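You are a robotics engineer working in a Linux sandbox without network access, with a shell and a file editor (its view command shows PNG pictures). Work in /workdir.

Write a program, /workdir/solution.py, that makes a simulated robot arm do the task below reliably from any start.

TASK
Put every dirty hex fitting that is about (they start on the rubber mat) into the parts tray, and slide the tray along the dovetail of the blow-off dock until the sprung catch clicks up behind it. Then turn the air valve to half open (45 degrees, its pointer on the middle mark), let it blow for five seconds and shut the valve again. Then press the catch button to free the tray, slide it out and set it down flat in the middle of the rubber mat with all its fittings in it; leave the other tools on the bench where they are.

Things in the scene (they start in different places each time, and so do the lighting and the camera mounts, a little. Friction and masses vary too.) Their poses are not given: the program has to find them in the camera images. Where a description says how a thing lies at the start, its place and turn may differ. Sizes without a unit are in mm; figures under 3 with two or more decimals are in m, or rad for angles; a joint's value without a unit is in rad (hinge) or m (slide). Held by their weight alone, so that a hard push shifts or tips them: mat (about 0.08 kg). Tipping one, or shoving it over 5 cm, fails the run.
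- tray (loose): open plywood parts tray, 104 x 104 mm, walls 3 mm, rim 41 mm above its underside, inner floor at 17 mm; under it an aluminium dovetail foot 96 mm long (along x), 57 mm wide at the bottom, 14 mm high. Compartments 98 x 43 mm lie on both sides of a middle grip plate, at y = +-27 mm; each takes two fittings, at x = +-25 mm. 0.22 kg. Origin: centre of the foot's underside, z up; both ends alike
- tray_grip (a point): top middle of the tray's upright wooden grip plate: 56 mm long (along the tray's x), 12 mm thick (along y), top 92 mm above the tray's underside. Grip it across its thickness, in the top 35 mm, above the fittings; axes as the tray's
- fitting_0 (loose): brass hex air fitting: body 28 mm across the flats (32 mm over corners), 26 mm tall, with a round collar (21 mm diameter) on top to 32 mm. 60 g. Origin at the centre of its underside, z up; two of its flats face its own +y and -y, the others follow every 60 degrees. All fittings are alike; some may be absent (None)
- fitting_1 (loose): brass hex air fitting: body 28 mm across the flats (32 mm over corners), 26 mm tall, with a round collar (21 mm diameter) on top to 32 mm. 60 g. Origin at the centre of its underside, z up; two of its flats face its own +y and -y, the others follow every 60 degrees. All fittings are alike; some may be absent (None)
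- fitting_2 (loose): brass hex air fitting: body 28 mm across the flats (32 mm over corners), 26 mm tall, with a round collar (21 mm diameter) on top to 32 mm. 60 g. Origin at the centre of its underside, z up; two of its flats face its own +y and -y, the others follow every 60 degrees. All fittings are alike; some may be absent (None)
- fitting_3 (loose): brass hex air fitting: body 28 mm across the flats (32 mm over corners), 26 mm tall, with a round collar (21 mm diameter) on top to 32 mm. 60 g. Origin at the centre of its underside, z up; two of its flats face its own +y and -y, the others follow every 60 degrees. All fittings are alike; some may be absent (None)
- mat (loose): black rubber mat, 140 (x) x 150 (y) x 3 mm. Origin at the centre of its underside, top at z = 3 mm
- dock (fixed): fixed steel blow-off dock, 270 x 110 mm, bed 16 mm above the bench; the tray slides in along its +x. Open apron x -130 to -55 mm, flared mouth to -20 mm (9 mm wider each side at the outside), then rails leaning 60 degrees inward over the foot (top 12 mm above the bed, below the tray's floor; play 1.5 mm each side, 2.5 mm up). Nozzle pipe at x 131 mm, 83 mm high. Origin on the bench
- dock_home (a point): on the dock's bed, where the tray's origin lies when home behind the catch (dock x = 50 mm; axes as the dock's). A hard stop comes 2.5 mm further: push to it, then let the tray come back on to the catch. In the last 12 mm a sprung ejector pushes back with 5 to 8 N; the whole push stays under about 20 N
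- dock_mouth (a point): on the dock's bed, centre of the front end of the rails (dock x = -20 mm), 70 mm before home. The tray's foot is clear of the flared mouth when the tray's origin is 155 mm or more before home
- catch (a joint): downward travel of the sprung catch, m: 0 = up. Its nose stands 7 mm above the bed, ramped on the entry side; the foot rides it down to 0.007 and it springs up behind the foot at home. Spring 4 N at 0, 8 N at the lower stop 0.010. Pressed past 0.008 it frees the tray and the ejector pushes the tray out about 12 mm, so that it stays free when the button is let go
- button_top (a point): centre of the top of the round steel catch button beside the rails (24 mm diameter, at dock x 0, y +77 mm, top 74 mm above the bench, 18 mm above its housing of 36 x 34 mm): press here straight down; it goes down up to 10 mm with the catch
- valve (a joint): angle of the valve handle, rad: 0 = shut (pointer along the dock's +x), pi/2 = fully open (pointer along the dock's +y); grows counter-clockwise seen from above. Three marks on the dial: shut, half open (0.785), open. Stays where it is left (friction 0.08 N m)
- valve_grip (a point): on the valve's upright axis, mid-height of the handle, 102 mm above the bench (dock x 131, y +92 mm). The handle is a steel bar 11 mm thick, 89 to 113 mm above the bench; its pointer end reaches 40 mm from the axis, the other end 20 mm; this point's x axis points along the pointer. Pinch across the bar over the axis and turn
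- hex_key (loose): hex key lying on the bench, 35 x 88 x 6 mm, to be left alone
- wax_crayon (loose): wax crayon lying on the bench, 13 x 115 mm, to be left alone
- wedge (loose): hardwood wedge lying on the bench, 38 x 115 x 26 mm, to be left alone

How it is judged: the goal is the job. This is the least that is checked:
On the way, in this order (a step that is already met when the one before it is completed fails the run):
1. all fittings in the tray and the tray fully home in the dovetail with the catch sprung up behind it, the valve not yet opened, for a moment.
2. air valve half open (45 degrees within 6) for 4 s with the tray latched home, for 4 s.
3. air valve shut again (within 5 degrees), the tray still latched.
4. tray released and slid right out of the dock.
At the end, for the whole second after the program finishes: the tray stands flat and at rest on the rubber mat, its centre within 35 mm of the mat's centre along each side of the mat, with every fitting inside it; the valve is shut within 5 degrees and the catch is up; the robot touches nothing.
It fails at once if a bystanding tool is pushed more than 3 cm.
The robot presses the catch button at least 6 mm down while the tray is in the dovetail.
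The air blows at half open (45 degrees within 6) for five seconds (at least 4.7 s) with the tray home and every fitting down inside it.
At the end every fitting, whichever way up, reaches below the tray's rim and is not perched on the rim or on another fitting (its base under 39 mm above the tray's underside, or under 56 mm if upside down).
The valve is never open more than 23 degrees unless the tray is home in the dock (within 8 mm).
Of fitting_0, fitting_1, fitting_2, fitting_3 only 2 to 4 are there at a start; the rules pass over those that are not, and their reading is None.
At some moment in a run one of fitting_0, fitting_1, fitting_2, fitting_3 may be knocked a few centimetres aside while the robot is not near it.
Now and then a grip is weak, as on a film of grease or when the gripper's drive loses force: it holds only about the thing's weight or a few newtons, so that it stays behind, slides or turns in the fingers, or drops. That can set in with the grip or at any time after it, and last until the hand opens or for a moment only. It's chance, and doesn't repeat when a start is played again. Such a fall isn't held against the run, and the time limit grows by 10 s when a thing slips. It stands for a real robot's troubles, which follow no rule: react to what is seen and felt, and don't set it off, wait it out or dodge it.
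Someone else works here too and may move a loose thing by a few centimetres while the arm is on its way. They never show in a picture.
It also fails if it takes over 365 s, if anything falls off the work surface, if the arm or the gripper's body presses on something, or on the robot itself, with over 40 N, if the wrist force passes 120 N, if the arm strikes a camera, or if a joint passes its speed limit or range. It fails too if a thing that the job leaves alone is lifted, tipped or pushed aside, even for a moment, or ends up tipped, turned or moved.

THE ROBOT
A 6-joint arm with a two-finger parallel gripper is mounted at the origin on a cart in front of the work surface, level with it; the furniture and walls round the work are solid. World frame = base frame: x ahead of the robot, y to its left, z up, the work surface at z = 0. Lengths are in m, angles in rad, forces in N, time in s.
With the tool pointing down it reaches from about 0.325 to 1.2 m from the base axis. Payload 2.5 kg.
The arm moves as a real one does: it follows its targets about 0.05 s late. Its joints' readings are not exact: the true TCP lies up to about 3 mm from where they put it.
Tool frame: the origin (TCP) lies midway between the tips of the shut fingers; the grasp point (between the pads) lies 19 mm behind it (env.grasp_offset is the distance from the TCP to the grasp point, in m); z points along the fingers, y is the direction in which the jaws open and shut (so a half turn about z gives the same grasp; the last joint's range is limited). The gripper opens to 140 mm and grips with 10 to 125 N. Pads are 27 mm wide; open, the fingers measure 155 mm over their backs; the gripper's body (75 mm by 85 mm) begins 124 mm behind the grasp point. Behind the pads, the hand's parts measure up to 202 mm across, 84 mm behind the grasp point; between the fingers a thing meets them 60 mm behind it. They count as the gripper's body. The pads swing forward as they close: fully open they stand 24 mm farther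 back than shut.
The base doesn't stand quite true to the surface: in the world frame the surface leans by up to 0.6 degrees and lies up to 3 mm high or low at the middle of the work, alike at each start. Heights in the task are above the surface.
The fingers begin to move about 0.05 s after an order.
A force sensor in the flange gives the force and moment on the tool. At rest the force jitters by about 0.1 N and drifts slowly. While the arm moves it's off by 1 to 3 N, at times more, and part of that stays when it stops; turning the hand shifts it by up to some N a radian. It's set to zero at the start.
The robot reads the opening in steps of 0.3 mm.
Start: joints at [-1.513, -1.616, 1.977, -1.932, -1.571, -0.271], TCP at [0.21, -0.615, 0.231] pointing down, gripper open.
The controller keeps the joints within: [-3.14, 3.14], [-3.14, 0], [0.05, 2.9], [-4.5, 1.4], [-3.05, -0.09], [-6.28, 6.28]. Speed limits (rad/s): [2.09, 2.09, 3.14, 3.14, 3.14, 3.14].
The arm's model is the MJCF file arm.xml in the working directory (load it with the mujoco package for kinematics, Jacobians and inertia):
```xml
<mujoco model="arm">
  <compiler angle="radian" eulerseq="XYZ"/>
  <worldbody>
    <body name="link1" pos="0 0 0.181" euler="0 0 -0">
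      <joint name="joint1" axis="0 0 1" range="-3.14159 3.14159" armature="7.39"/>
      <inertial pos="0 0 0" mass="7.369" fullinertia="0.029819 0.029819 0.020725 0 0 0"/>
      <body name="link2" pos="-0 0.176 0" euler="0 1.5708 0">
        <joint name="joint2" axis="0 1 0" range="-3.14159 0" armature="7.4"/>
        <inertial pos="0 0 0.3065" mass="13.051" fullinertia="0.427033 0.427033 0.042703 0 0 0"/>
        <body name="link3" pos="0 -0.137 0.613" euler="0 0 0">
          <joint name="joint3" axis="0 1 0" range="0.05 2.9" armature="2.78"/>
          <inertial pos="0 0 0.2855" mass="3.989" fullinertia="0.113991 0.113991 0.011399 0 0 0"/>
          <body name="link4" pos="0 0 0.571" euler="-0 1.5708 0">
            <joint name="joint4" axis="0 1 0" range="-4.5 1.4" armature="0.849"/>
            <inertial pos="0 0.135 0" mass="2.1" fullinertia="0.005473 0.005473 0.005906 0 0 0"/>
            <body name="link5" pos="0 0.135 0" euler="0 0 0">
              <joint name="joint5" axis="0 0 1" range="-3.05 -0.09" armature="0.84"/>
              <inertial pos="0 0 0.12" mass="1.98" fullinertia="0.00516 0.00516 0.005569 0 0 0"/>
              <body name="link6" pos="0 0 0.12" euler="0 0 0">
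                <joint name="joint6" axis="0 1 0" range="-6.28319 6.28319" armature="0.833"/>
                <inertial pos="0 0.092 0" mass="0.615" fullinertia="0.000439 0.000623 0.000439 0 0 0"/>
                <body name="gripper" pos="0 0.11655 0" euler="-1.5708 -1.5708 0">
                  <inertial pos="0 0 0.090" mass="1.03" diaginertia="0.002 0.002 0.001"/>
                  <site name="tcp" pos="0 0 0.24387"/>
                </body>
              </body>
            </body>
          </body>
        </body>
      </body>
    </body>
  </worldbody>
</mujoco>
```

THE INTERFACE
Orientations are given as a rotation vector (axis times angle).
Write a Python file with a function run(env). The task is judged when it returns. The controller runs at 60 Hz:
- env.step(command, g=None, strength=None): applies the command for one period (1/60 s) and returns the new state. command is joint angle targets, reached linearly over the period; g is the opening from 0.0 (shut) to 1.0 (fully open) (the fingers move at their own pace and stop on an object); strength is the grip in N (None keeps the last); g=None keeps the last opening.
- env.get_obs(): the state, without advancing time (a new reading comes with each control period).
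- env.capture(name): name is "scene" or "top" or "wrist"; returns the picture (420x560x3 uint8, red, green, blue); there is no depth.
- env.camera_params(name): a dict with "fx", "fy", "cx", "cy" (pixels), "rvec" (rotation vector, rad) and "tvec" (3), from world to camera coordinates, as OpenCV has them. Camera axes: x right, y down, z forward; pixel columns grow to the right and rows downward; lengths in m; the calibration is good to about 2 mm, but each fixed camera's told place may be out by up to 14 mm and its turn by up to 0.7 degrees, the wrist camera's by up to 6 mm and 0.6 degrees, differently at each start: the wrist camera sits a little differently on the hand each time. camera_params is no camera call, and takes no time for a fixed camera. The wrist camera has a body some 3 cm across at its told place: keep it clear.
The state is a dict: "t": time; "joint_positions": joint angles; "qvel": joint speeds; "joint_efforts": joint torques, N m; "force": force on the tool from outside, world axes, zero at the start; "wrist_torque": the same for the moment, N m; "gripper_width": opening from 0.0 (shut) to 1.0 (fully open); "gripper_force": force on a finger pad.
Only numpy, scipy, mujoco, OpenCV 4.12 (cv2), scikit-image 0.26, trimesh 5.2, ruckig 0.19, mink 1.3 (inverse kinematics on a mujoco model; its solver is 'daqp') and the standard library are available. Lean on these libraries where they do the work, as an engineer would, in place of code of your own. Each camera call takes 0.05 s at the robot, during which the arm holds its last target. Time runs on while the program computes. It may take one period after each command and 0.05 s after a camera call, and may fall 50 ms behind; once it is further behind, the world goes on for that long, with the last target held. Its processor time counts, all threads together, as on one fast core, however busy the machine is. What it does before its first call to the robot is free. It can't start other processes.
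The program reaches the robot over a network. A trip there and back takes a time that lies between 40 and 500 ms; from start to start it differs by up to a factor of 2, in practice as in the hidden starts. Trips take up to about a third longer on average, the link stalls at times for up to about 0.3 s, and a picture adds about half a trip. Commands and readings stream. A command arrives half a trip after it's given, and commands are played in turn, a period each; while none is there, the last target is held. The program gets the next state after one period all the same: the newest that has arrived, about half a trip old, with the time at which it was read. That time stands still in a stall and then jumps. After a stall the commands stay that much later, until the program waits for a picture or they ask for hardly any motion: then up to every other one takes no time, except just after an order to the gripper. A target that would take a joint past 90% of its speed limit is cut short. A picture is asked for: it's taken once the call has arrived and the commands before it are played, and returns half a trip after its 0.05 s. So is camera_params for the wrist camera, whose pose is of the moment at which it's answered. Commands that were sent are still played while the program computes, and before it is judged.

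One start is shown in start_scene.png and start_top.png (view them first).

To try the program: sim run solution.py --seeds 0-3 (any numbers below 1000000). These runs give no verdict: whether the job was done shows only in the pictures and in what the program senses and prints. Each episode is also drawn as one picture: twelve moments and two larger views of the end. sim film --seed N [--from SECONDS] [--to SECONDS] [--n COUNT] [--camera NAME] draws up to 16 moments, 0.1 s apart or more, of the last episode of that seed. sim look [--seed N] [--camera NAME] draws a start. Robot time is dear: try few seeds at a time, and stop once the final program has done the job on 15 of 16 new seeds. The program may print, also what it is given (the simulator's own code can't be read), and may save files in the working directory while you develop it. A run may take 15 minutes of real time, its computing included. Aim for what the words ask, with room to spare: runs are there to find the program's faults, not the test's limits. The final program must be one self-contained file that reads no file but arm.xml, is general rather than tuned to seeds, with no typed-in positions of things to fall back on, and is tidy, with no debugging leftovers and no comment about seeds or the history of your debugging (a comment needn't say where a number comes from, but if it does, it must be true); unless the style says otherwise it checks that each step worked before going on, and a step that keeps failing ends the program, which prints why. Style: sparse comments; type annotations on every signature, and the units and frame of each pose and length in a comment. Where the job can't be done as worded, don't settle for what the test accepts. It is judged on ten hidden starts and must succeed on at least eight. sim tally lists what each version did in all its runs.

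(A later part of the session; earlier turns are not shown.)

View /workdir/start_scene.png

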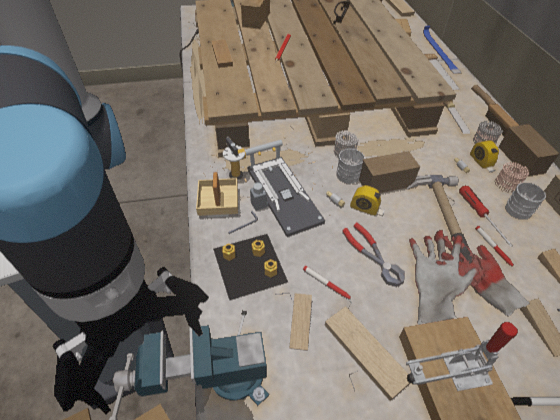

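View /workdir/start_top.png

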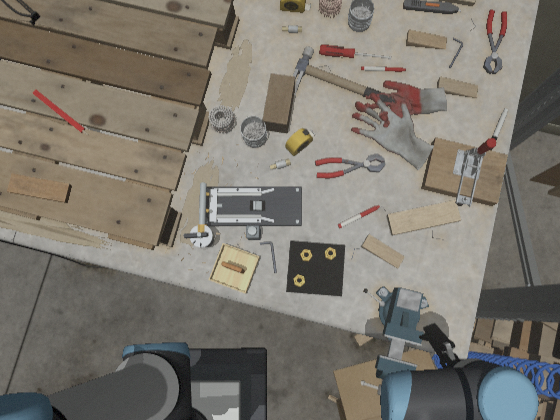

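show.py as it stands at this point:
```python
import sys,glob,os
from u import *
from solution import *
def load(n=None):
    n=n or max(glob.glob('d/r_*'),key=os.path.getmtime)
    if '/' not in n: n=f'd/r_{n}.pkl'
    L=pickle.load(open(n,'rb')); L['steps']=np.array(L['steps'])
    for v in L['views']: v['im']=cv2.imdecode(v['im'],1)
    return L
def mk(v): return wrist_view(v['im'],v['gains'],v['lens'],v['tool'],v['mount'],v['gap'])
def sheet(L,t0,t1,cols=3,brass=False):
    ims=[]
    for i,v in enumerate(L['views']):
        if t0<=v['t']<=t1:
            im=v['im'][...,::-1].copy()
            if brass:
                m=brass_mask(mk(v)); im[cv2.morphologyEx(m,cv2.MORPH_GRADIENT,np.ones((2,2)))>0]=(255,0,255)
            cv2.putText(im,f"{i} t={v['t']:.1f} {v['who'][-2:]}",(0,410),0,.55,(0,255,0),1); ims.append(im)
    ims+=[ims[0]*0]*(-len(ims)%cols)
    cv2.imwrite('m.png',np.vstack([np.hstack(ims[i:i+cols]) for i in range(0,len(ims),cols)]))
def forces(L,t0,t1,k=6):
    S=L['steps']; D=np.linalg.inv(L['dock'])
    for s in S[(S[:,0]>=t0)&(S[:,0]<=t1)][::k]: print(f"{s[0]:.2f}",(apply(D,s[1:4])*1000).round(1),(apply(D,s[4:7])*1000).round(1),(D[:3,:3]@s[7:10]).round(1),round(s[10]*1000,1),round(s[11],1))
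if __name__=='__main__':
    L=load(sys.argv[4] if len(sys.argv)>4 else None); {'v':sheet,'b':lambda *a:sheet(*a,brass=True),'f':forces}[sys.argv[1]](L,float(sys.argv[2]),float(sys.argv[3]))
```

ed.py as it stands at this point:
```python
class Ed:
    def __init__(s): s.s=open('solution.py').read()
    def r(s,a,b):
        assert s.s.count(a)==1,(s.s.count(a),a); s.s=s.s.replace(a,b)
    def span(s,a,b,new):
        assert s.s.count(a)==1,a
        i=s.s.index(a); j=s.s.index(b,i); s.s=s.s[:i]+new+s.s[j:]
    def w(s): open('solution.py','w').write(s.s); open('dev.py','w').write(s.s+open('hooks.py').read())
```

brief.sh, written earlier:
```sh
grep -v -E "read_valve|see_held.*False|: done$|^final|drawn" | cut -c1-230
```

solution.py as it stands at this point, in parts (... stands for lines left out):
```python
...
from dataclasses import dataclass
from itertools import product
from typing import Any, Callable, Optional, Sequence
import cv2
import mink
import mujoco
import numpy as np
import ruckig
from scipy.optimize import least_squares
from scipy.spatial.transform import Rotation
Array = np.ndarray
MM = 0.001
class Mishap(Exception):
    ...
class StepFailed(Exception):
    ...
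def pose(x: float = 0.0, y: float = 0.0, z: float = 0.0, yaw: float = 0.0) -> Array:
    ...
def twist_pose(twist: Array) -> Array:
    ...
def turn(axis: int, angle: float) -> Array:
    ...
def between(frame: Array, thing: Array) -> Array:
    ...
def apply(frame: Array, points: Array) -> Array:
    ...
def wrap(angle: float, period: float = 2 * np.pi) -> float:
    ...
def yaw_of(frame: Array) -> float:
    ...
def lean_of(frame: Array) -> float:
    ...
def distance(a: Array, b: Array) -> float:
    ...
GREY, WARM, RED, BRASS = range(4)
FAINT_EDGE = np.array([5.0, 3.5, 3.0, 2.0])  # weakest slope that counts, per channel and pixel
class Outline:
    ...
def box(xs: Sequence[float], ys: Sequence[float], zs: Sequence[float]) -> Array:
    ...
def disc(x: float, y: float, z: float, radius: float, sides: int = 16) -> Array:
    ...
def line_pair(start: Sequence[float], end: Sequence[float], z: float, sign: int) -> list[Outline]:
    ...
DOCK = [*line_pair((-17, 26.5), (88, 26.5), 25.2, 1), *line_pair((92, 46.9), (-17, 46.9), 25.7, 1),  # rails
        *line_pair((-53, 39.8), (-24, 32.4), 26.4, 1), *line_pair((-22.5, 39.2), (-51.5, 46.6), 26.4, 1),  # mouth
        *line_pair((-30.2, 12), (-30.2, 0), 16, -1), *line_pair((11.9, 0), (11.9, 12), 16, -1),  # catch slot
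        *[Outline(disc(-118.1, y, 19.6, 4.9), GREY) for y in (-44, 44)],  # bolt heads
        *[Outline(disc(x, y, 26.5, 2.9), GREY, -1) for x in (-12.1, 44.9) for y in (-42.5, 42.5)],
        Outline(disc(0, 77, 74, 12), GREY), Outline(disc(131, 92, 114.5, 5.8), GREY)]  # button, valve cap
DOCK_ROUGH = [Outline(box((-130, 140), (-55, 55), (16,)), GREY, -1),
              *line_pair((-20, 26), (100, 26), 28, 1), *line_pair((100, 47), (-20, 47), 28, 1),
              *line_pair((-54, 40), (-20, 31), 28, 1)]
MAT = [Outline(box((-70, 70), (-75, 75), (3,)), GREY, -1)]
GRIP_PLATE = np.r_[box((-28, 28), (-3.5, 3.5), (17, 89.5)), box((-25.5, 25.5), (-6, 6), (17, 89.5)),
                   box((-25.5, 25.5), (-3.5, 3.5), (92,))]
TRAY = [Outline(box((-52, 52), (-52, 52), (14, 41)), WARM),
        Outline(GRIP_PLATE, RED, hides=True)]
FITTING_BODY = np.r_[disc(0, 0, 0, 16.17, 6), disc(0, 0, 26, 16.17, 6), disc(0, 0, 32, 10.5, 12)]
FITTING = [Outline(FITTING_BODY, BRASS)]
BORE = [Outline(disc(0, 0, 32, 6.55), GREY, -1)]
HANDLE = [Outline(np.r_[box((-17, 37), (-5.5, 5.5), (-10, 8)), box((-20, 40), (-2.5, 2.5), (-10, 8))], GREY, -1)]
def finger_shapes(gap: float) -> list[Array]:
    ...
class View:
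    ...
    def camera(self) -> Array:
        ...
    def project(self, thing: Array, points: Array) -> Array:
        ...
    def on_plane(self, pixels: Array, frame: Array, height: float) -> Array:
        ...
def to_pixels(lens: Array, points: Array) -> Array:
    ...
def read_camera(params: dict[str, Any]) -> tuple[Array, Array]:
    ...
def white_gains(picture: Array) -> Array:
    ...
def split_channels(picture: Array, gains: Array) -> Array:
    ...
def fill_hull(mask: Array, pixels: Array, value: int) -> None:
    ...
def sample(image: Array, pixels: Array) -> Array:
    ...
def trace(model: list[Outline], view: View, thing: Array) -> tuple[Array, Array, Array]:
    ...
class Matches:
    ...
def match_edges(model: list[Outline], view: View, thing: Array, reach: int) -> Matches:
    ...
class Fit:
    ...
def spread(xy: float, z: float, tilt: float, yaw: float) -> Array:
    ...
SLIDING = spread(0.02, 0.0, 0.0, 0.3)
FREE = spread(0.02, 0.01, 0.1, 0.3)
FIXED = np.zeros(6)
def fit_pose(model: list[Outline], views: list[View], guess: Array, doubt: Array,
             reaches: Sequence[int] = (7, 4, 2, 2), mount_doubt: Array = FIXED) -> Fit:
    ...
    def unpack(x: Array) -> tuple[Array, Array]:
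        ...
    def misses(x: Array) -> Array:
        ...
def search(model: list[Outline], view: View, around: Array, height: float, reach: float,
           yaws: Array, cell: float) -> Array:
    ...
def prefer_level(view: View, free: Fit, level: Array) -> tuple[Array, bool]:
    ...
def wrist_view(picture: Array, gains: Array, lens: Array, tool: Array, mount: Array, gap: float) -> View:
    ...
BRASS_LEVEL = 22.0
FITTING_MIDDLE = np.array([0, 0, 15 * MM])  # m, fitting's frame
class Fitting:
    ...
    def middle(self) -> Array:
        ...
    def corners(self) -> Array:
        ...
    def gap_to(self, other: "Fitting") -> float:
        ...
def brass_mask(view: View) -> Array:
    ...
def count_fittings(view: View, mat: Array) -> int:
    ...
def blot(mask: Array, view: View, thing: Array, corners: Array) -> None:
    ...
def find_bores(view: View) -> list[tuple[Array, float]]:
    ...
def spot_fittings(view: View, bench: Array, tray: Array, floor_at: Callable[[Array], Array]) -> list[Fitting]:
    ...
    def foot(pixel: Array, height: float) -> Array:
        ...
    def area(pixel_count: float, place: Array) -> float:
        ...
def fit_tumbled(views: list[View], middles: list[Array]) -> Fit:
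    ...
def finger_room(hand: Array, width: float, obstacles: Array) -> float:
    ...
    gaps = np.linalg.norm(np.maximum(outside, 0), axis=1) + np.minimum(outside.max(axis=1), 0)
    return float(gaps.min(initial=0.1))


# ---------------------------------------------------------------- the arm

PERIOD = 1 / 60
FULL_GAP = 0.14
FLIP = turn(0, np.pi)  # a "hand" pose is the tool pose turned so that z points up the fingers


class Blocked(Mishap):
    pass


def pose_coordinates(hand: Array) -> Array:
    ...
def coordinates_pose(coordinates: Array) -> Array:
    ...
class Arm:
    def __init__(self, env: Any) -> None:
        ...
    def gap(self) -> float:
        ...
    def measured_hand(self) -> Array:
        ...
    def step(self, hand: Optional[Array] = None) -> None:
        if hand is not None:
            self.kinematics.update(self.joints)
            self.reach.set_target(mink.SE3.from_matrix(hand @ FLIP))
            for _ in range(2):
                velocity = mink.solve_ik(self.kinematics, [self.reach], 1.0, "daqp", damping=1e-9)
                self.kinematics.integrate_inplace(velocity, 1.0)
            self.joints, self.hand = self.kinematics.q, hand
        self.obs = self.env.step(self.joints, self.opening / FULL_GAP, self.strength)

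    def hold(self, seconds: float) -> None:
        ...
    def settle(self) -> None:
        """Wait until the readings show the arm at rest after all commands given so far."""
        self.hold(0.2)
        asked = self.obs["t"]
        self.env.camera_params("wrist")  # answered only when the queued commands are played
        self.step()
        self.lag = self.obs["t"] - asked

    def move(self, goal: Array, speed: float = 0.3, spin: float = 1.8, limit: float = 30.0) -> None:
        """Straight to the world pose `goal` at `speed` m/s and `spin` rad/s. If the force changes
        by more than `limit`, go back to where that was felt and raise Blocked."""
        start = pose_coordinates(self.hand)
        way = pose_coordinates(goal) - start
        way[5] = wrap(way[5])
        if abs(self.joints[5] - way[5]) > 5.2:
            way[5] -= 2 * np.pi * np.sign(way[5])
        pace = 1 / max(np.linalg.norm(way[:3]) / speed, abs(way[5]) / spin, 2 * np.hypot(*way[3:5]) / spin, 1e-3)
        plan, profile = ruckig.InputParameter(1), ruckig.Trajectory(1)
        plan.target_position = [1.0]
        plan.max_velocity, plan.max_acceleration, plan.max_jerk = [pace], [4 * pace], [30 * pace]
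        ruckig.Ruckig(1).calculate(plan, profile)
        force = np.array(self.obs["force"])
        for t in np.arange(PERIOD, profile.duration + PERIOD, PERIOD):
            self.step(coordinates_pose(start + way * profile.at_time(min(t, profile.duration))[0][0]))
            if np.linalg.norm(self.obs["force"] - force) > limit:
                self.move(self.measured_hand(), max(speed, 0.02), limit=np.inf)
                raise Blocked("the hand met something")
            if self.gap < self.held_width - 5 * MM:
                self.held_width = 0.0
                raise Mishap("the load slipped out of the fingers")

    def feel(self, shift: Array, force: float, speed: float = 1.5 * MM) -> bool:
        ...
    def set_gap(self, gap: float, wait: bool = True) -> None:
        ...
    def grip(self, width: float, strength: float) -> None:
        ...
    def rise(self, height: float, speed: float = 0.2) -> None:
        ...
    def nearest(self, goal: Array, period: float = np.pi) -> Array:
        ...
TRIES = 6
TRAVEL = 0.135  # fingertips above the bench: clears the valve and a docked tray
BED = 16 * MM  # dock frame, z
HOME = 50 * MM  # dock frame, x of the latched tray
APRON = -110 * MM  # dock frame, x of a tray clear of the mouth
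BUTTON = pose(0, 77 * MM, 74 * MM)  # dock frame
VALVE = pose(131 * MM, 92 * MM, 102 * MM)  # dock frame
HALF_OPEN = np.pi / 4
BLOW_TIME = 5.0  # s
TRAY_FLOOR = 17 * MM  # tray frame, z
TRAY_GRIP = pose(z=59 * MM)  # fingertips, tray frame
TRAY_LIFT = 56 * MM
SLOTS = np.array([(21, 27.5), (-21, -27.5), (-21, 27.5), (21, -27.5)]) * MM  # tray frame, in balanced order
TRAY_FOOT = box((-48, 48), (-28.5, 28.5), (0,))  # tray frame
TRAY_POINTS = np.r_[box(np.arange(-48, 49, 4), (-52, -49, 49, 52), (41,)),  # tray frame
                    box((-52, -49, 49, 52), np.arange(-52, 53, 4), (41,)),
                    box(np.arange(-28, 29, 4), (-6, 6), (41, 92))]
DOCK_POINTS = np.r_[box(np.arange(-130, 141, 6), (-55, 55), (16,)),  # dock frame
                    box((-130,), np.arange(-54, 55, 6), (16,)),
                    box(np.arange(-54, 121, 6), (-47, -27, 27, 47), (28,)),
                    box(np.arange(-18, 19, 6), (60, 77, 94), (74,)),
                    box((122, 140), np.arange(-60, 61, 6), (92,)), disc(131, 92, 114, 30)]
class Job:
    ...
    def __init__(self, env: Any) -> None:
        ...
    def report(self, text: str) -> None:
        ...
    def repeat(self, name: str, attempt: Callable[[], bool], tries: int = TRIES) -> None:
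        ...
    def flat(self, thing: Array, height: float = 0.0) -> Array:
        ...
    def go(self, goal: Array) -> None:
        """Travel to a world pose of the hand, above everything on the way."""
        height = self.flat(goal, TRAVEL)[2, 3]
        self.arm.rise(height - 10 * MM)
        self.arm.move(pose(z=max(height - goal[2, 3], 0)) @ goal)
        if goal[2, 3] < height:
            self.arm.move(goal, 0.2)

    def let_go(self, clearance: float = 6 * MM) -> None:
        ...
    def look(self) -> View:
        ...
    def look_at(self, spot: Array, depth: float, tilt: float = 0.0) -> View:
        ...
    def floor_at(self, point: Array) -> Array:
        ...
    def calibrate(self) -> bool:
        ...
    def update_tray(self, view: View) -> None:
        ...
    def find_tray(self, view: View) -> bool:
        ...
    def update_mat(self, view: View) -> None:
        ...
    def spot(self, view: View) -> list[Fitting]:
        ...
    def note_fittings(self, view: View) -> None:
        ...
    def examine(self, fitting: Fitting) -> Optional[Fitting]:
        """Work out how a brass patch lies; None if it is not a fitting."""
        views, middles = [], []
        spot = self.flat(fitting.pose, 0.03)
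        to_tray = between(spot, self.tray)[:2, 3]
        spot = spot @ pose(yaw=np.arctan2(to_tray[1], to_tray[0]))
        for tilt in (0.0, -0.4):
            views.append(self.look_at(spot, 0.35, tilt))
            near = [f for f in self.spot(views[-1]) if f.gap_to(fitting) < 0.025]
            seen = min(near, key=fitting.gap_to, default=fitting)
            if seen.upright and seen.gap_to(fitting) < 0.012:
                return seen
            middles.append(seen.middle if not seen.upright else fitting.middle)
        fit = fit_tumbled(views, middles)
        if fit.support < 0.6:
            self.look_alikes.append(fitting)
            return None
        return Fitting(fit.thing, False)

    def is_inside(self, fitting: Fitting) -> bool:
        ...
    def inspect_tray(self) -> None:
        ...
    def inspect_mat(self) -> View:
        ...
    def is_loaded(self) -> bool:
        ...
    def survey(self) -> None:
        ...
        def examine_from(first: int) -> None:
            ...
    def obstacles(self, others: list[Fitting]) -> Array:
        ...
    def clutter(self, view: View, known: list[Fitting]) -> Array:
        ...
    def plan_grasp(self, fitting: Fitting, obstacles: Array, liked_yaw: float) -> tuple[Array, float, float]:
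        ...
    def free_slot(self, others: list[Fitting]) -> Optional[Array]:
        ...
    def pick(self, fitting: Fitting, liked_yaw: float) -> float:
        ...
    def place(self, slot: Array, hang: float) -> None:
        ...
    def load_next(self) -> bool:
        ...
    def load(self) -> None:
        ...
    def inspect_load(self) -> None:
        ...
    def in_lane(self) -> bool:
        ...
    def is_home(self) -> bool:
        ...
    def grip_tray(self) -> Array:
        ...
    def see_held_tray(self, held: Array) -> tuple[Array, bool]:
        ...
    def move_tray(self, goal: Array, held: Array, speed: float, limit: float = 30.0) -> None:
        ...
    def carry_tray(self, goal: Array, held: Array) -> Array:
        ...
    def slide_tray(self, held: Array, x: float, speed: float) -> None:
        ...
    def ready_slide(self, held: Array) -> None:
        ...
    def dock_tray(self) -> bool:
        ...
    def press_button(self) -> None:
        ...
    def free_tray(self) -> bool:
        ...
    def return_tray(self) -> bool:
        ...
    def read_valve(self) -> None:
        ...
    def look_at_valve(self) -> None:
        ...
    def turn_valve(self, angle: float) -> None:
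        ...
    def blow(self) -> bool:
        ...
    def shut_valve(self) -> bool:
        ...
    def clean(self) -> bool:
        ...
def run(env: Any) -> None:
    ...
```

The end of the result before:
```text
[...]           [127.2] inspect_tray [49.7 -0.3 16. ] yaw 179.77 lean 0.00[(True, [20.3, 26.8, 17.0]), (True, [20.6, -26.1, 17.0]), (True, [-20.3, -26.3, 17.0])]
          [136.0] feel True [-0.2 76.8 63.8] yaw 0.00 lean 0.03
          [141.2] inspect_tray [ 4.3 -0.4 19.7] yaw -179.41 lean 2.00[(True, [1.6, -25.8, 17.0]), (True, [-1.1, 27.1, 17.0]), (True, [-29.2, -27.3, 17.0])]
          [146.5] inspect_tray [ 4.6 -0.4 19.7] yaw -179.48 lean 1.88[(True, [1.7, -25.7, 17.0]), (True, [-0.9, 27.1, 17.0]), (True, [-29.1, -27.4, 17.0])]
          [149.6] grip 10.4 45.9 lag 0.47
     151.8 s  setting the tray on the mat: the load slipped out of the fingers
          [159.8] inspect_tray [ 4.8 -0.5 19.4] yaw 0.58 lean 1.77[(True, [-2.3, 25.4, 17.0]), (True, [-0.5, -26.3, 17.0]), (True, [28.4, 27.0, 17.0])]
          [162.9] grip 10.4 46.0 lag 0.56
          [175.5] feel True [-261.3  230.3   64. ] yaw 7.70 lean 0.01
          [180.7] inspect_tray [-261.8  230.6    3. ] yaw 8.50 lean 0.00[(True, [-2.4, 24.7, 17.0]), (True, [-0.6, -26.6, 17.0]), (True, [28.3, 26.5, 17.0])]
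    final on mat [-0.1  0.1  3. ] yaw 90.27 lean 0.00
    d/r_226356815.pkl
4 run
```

```bash
cd /workdir; sim film --seed 5 --from 56.7 --to 58.3 --n 8; python - <<'E'
from show import *
L=load('226082572');S=L['steps']
for s in S[S[:,0]>55.8][::8]: print(s[0].round(2),s[1:4],np.hypot(*s[1:3]).round(3),s[4:7],s[7:10].round(1))
print(L['views'][-1]['tray'][:3,3])
E
```

View /workdir/pics/film_9_5.png

```text
picture: /workdir/pics/part_2_5.png
55.92 [ 0.3848 -0.303   0.2544] 0.49 [ 0.3848 -0.303   0.2544] [ 1.   0.2 -0.1]
56.08 [ 0.385  -0.3022  0.254 ] 0.489 [ 0.3849 -0.303   0.2545] [ 0.9 -0.  -0.3]
56.26 [ 0.3857 -0.2973  0.2515] 0.487 [ 0.3849 -0.303   0.2544] [ 1.   0.  -0.1]
56.38 [ 0.3869 -0.2887  0.2471] 0.483 [ 0.3848 -0.303   0.2544] [ 1.1 -0.  -0.2]
56.52 [ 0.3883 -0.2796  0.2425] 0.478 [ 0.3849 -0.3025  0.2542] [ 0.6 -0.5 -0.2]
56.65 [ 0.3896 -0.2704  0.2378] 0.474 [ 0.3852 -0.3009  0.2534] [ 0.4 -0.1  0.8]
56.78 [ 0.3909 -0.2613  0.2331] 0.47 [ 0.3861 -0.2945  0.2501] [ 0.4 -1.   2. ]
56.86 [ 0.3923 -0.2522  0.2285] 0.466 [ 0.3868 -0.2894  0.2475] [-0.7 -1.8  1. ]
56.99 [ 0.3936 -0.243   0.2238] 0.463 [ 0.3877 -0.2826  0.244 ] [-0.3 -1.3  0.8]
57.18 [ 0.3949 -0.2339  0.2191] 0.459 [ 0.4241 -0.2418  0.2383] [ 1.8 -4.8  1.2]
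57.25 [ 0.3963 -0.2248  0.2144] 0.456 [ 0.4486 -0.2057  0.236 ] [ 2.5 -1.3  1.2]
57.38 [ 0.3976 -0.2156  0.2098] 0.452 [ 0.4776 -0.1199  0.2312] [ 1.4 -2.9 -1.4]
57.58 [ 0.3989 -0.2065  0.2051] 0.449 [0.4632 0.0194 0.2245] [ 1.6 -2.8 -1.6]
57.71 [ 0.4003 -0.1974  0.2004] 0.446 [0.4082 0.1122 0.2199] [ 2.3 -0.1  1.9]
57.82 [ 0.4016 -0.1882  0.1958] 0.444 [0.3347 0.1732 0.2161] [ 3.2  1.6 -0.6]
57.95 [ 0.4029 -0.1791  0.1911] 0.441 [0.2144 0.2137 0.2115] [-0.7  1.4 -2. ]
[ 0.4067 -0.1183  0.0001]
```

```text
The path /workdir/pics/film_9_5.png does not exist. Please provide a valid path.
```

```bash
cd /workdir; python - <<'E'
from ed import Ed
e=Ed()
e.r('''    def move(self, goal: Array, speed: float = 0.3, spin: float = 1.8, limit: float = 30.0) -> None:
        """Straight to the world pose `goal` at `speed` m/s and `spin` rad/s. If the force changes
        by more than `limit`, go back to where that was felt and raise Blocked."""''','''    def move(self, goal: Array, speed: float = 0.3, spin: float = 1.8, limit: float = 30.0,
             winding: float = 5.9) -> None:
        """Straight to the world pose `goal` at `speed` m/s and `spin` rad/s, turning the long way
        round if the last joint would pass `winding`. If the force changes by more than `limit`,
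        go back to where that was felt and raise Blocked."""''')
e.r('''        if abs(self.joints[5] - way[5]) > 5.2:
            way[5] -= 2 * np.pi * np.sign(way[5])
''','''        swing = wrap(np.arctan2(goal[1, 3], goal[0, 3]) - np.arctan2(start[1], start[0]))
        last_joint = self.joints[5] + swing - way[5]
        if abs(last_joint) > winding:
            way[5] += 2 * np.pi * np.sign(last_joint)
''')
e.r("self.arm.move(pose(z=max(height - goal[2, 3], 0)) @ goal)","self.arm.move(pose(z=max(height - goal[2, 3], 0)) @ goal, winding=3.7)")
e.r('''            self.joints, self.hand = self.kinematics.q, hand
''','''            if (np.linalg.norm(self.reach.compute_error(self.kinematics)) > MM
                    or np.abs(self.kinematics.q - self.joints).max() > MAX_JOINT_STEP):
                raise Mishap("the arm cannot follow the path")
            self.joints, self.hand = self.kinematics.q, hand
''')
e.r("FULL_GAP = 0.14\n","MAX_JOINT_STEP = 2.8 * PERIOD\nFULL_GAP = 0.14\n")
e.r("spin: float = 1.8,","spin: float = 1.7,")
e.r('''        to_tray = between(spot, self.tray)[:2, 3]
        spot = spot @ pose(yaw=np.arctan2(to_tray[1], to_tray[0]))
        for tilt in (0.0, -0.4):''','''        spot = spot @ pose(yaw=yaw_of(self.tray) - yaw_of(spot))
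        if (between(spot, self.tray)[0, 3] > 0) == (distance(spot, self.tray) < 0.055):
            spot = spot @ pose(yaw=np.pi)  # so that the tray's end wall is behind it
        for tilt in (0.0, -0.35):''')
e.w()
E
cat > fault_fit.py <<'E'

DROPS = list(np.random.default_rng(time.time_ns() % 1000).permutation([0.13, 0.085, 0.065, 0.055, 0.045]))[:4]
ST = dict(n=0, until=0, last=None)
def FAULT(arm):
    j = JOB[0]
    if not hasattr(arm, 'raw'):
        arm.raw = arm.env
        class E:
            def __getattr__(s, k): return getattr(arm.raw, k)
            def step(s, q, g, f):
                if ST['until'] > 0: ST['until'] -= 1; g = ST['g']
                return arm.raw.step(q, g, f)
        arm.env = E()
    inplace = 'place' in getattr(arm, 'stack', [])
    if inplace and not ST['last']: ST['n'] += 1; ST['done'] = False
    ST['last'] = inplace
    if inplace and ST['n'] % 2 == 1 and DROPS and not ST['done'] and distance(arm.hand, j.tray) < DROPS[0] and arm.hand[2, 3] > .1:
        print('   DROP at', DROPS.pop(0), round(arm.obs['t'], 1)); ST.update(until=14, g=(arm.gap + .008) / .14, done=True)
E
cat dev.py fault_fit.py > devf.py; sim run devf.py --seeds 10-11 | sh brief.sh | grep -v -E "feel|grip 10"
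```

```text
seed 10: stopped at 385.01 s: out of time (385.01 s, 25.9 s of it while the program computed)
  peaks (forces smoothed over 0.04 s; joint_speed as a share of its limit): {'wrist_N': 25.35, 'joint_speed': 0.72}; upsets: ['fitting_1 knocked at 14.0 s']
  printed:
          [13.4] calibrate [ 652.9 -183.9   -0. ] yaw 85.10 lean 0.36 lag 0.00
          [16.3] inspect_tray [ 27.6 220.4   0. ] yaw -3.63 lean 0.00[]
      18.9 s  0 of 4 fittings are in the tray
          [25.6] grip 27.3 15.3 lag 0.53
       DROP at 0.13 27.2
      28.2 s  loading the fittings: the load slipped out of the fingers
          [32.1] inspect_tray [ 27.3 220.5  -0. ] yaw -3.69 lean 0.00[]
          [40.0] examine [-119.   208.6   18.9] yaw 112.15 lean 100.80False
      40.0 s  0 of 4 fittings are in the tray
          [47.7] grip 27.3 15.6 lag 0.52
          [58.0] inspect_tray [ 27.4 220.5   0. ] yaw -3.62 lean 0.00[(True, [21.1, 27.4, 17.0])]
          [65.8] examine [-119.   208.6   18.8] yaw 95.03 lean 100.80False
      65.8 s  1 of 4 fittings are in the tray
          [75.2] grip 28.0 2.0 lag 0.62
      76.0 s  loading the fittings: the load slipped out of the fingers
          [81.8] inspect_tray [ 27.7 220.5   0. ] yaw -3.65 lean 0.00[(True, [21.0, 27.4, 17.0])]
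          [88.5] examine [-119.1  208.6   19. ] yaw 112.11 lean 100.33False
      88.5 s  1 of 4 fittings are in the tray
          [97.5] grip 27.3 16.0 lag 0.44
          [109.8] inspect_tray [ 27.7 220.4   0. ] yaw -3.69 lean 0.00[(True, [-20.9, -27.5, 17.0]), (True, [21.0, 27.5, 17.0])]
          [116.5] examine [-119.   208.6   18.5] yaw 112.38 lean 100.09False
     116.5 s  2 of 4 fittings are in the tray
          [123.0] grip 27.3 15.7 lag 0.47
       DROP at 0.085 125.2
     126.9 s  loading the fittings: the load slipped out of the fingers
          [130.7] inspect_tray [ 28.2 220.5  -0. ] yaw -4.16 lean 0.00[(True, [-20.9, -27.5, 17.0]), (True, [20.7, 27.5, 17.0])]
          [137.3] examine [-119.   208.7   18.6] yaw 111.73 lean 100.54False
          [142.2] examine [-116.3  296.1   14. ] yaw 25.79 lean 89.54False
     142.2 s  2 of 4 fittings are in the tray
          [149.5] grip 30.7 15.5 lag 0.48
          [159.4] inspect_tray [ 28.  220.4   0. ] yaw -4.13 lean 0.00[(True, [20.9, 27.6, 17.0]), (True, [-20.8, -27.4, 17.0]), (False, [-22.0, 26.8, 17.0])]
          [166.3] examine [  8.2 232.9  30.8] yaw 178.31 lean 90.10False
          [172.7] examine [-116.3  296.1   14. ] yaw 25.81 lean 89.50False
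     172.7 s  3 of 4 fittings are in the tray
          [180.9] grip 29.0 13.5 lag 0.40
       DROP at 0.055 182.6
     184.4 s  loading the fittings: the load slipped out of the fingers
          [189.9] inspect_tray [ 28.8 220.3   0. ] yaw -3.96 lean 0.00[(True, [-21.2, -27.4, 17.0]), (True, [20.7, 27.5, 17.0]), (False, [-21.2, 26.4, 17.0])]
          [198.2] examine [  8.6 232.7  31.2] yaw 178.33 lean 89.80False
          [204.4] examine [-116.6  228.5   13.3] yaw 107.09 lean 88.78False
     204.4 s  3 of 4 fittings are in the tray
          [212.7] grip 31.3 10.9 lag 0.63
     213.4 s  loading the fittings: the load slipped out of the fingers
          [217.3] inspect_tray [ 28.5 220.3   0. ] yaw -4.00 lean 0.00[(True, [20.9, 27.5, 17.0]), (True, [-21.0, -27.3, 17.0]), (False, [-22.1, 26.9, 17.0])]
          [224.2] examine [  8.7 232.7  31.1] yaw 178.52 lean 90.20False
          [230.5] examine [-117.4  229.3   13.6] yaw 95.59 lean 88.84False
     230.5 s  3 of 4 fittings are in the tray
          [238.6] grip 31.0 14.9 lag 0.52
       DROP at 0.065 240.2
     242.0 s  loading the fittings: the load slipped out of the fingers
          [247.4] inspect_tray [ 28.9 220.3   0. ] yaw -3.83 lean 0.00[(True, [-17.9, -29.1, 17.0]), (True, [20.6, 27.3, 17.0]), (False, [-21.2, 26.4, 17.0])]
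          [255.6] examine [  8.7 232.6  31. ] yaw 178.42 lean 89.50False
          [262.0] examine [-109.   245.4   14.4] yaw -162.31 lean 91.47False
     262.0 s  3 of 4 fittings are in the tray
          [269.8] grip 29.3 13.5 lag 0.47
          [281.7] inspect_tray [ 28.9 220.3   0. ] yaw -3.84 lean 0.00[(True, [-18.2, -29.1, 17.0]), (True, [20.6, 27.4, 17.0]), (False, [-21.3, 26.4, 17.0]), (False, [21.8, -29.1, 17.0])]
          [289.6] examine [  8.7 232.6  30.8] yaw 178.47 lean 89.62False
          [296.2] examine [ 47.  175.4  31.9] yaw 175.25 lean 93.05False
     296.2 s  4 of 4 fittings are in the tray
          [299.4] inspect_tray [ 29.  220.2   0. ] yaw -3.85 lean 0.00[(True, [-18.1, -29.1, 17.0]), (True, [20.5, 27.4, 17.0]), (False, [-21.3, 26.4, 17.0]), (False, [21.8, -29.0, 17.0])]
          [328.5] inspect_tray [50.   0.3 16. ] yaw -0.12 lean 0.00[(True, [-17.9, -28.5, 17.0]), (True, [20.4, 26.4, 17.0]), (False, [-20.3, 26.7, 17.0]), (False, [21.7, -29.8, 17.0])]
          [333.2] grip 8.8 42.4 lag 0.57
     336.1 s  blowing at 45.5 degrees
     344.7 s  the valve stands at 0.6 degrees
          [346.7] inspect_tray [49.9  0.3 16. ] yaw -0.10 lean 0.00[(True, [-18.0, -28.4, 17.0]), (True, [20.2, 26.5, 17.0]), (False, [-20.4, 26.7, 17.0]), (False, [21.7, -29.7, 17.0])]
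          [359.8] inspect_tray [11.7 -0.3 19. ] yaw 0.05 lean 2.76[(True, [-4.4, -29.1, 17.0]), (True, [27.8, 24.3, 17.0]), (False, [-3.8, 26.6, 17.0]), (False, [28.1, -30.9, 17.0])]
          [364.6] inspect_tray [11.7 -0.3 19.2] yaw 0.07 lean 2.69[(True, [-4.4, -29.1, 17.0]), (True, [27.8, 24.3, 17.0]), (False, [-3.9, 26.6, 17.0]), (False, [28.1, -31.1, 17.0])]
    final on mat [-0.   0.2  4.9] yaw 90.00 lean 0.03
    d/r_227214778.pkl
seed 11: ran (206.62 s, 21.68 s of it while the program computed)
  peaks (forces smoothed over 0.04 s; joint_speed as a share of its limit): {'wrist_N': 6.3, 'joint_speed': 0.64}; upsets: ['fitting_2 knocked at 24.8 s']
  printed:
          [11.8] calibrate [ 628.2 -172.1   -0.1] yaw 83.22 lean 0.35 lag 0.00
          [14.3] inspect_tray [ 35.1 194.3  -0. ] yaw 7.30 lean 0.00[]
      16.8 s  0 of 4 fittings are in the tray
          [22.9] grip 27.3 15.9 lag 0.36
       DROP at 0.13 24.5
      25.1 s  loading the fittings: the load slipped out of the fingers
          [28.5] inspect_tray [ 35.2 194.4  -0. ] yaw 7.41 lean 0.00[]
          [36.0] examine [-77.5 173.2  15.4] yaw -26.38 lean 92.22False
      36.0 s  0 of 4 fittings are in the tray
          [42.3] grip 27.3 15.8 lag 0.33
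          [51.9] inspect_tray [ 35.1 194.3   0. ] yaw 7.31 lean 0.00[(True, [21.0, 27.6, 17.0])]
          [59.4] examine [-77.6 173.3  15.4] yaw -26.25 lean 92.24False
      59.4 s  1 of 4 fittings are in the tray
          [67.5] grip 27.0 15.6 lag 0.31
       DROP at 0.055 69.9
      71.0 s  loading the fittings: the load slipped out of the fingers
          [76.2] inspect_tray [ 35.1 193.6  -0. ] yaw 7.28 lean 0.00[(True, [-20.8, -29.4, 17.0]), (True, [20.9, 26.8, 17.0])]
          [82.3] examine [-77.6 173.3  15.3] yaw -26.21 lean 92.13False
      82.3 s  2 of 4 fittings are in the tray
          [89.3] grip 27.3 15.5 lag 0.39
          [98.9] inspect_tray [ 35.2 193.6  -0. ] yaw 7.22 lean 0.00[(True, [21.0, 27.1, 17.0]), (True, [-21.1, 27.7, 17.0]), (True, [-20.6, -28.9, 17.0])]
          [106.6] examine [-77.6 173.3  15.3] yaw -26.22 lean 92.05False
     106.6 s  3 of 4 fittings are in the tray
          [112.6] grip 29.3 13.7 lag 0.43
       DROP at 0.065 114.2
     115.5 s  loading the fittings: the load slipped out of the fingers
          [118.9] inspect_tray [ 35.2 193.5  -0. ] yaw 7.27 lean 0.00[(True, [-21.4, 27.2, 17.0]), (True, [-17.3, -31.1, 17.0]), (True, [20.8, 26.7, 17.0])]
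          [129.7] examine [  4.7 190.3  51.4] yaw -83.84 lean 77.54False
     129.7 s  3 of 4 fittings are in the tray
     134.5 s  loading the fittings: the fitting is no longer where it was
          [136.7] inspect_tray [ 35.3 193.5  -0. ] yaw 7.37 lean 0.00[(True, [-21.3, 27.3, 17.0]), (True, [-17.3, -31.1, 17.0]), (True, [20.8, 26.7, 17.0]), (False, [-56.5, -1.7, 0.0])]
          [142.9] examine [  5.2 190.   52. ] yaw -84.13 lean 79.50False
     142.9 s  3 of 4 fittings are in the tray
     146.4 s  loading the fittings: the fitting is no longer where it was
          [148.6] inspect_tray [ 35.2 193.5  -0. ] yaw 7.35 lean 0.00[(True, [-21.3, 27.2, 17.0]), (True, [-17.3, -31.1, 17.0]), (True, [20.8, 26.7, 17.0]), (False, [-56.6, -1.9, 0.0])]
          [155.0] examine [  5.1 190.   52.1] yaw -84.12 lean 79.65False
     155.0 s  3 of 4 fittings are in the tray
     157.7 s  loading the fittings: the fitting is no longer where it was
          [159.9] inspect_tray [ 35.2 193.5  -0. ] yaw 7.33 lean 0.00[(True, [-21.3, 27.2, 17.0]), (True, [-17.3, -31.1, 17.0]), (True, [20.8, 26.7, 17.0]), (False, [-56.5, -1.8, 0.0])]
          [166.2] examine [  4.9 190.1  52.8] yaw -83.64 lean 79.50False
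     166.2 s  3 of 4 fittings are in the tray
     169.1 s  loading the fittings: the fitting is no longer where it was
          [171.3] inspect_tray [ 35.3 193.5  -0. ] yaw 7.33 lean 0.00[(True, [-21.4, 27.2, 17.0]), (True, [-17.3, -31.1, 17.0]), (True, [20.8, 26.7, 17.0]), (False, [-56.5, -1.8, 0.0])]
          [177.8] examine [  5.1 190.   52.4] yaw -83.88 lean 79.31False
     177.8 s  3 of 4 fittings are in the tray
     181.0 s  loading the fittings: the fitting is no longer where it was
          [183.3] inspect_tray [ 35.3 193.5  -0. ] yaw 7.35 lean 0.00[(True, [-21.3, 27.2, 17.0]), (True, [-17.3, -31.1, 17.0]), (True, [20.8, 26.7, 17.0]), (False, [-56.6, -1.8, 0.0])]
          [189.4] examine [  5.1 190.   52.2] yaw -84.02 lean 79.64False
     189.4 s  3 of 4 fittings are in the tray
     192.4 s  loading the fittings: the fitting is no longer where it was
          [194.6] inspect_tray [ 35.2 193.5   0. ] yaw 7.34 lean 0.00[(True, [-21.3, 27.2, 17.0]), (True, [-17.3, -31.1, 17.0]), (True, [20.8, 26.7, 17.0]), (False, [-56.5, -1.8, -0.0])]
          [200.9] examine [  5.2 190.   52.2] yaw -84.20 lean 79.78False
     200.9 s  3 of 4 fittings are in the tray
     203.9 s  loading the fittings: the fitting is no longer where it was
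     204.5 s  stopped: loading the fittings failed after 12 tries: the fitting is no longer where it was
    final on mat [  -6.7 -226.2    0. ] yaw -84.06 lean 0.00
    d/r_226835232.pkl
2 run
```

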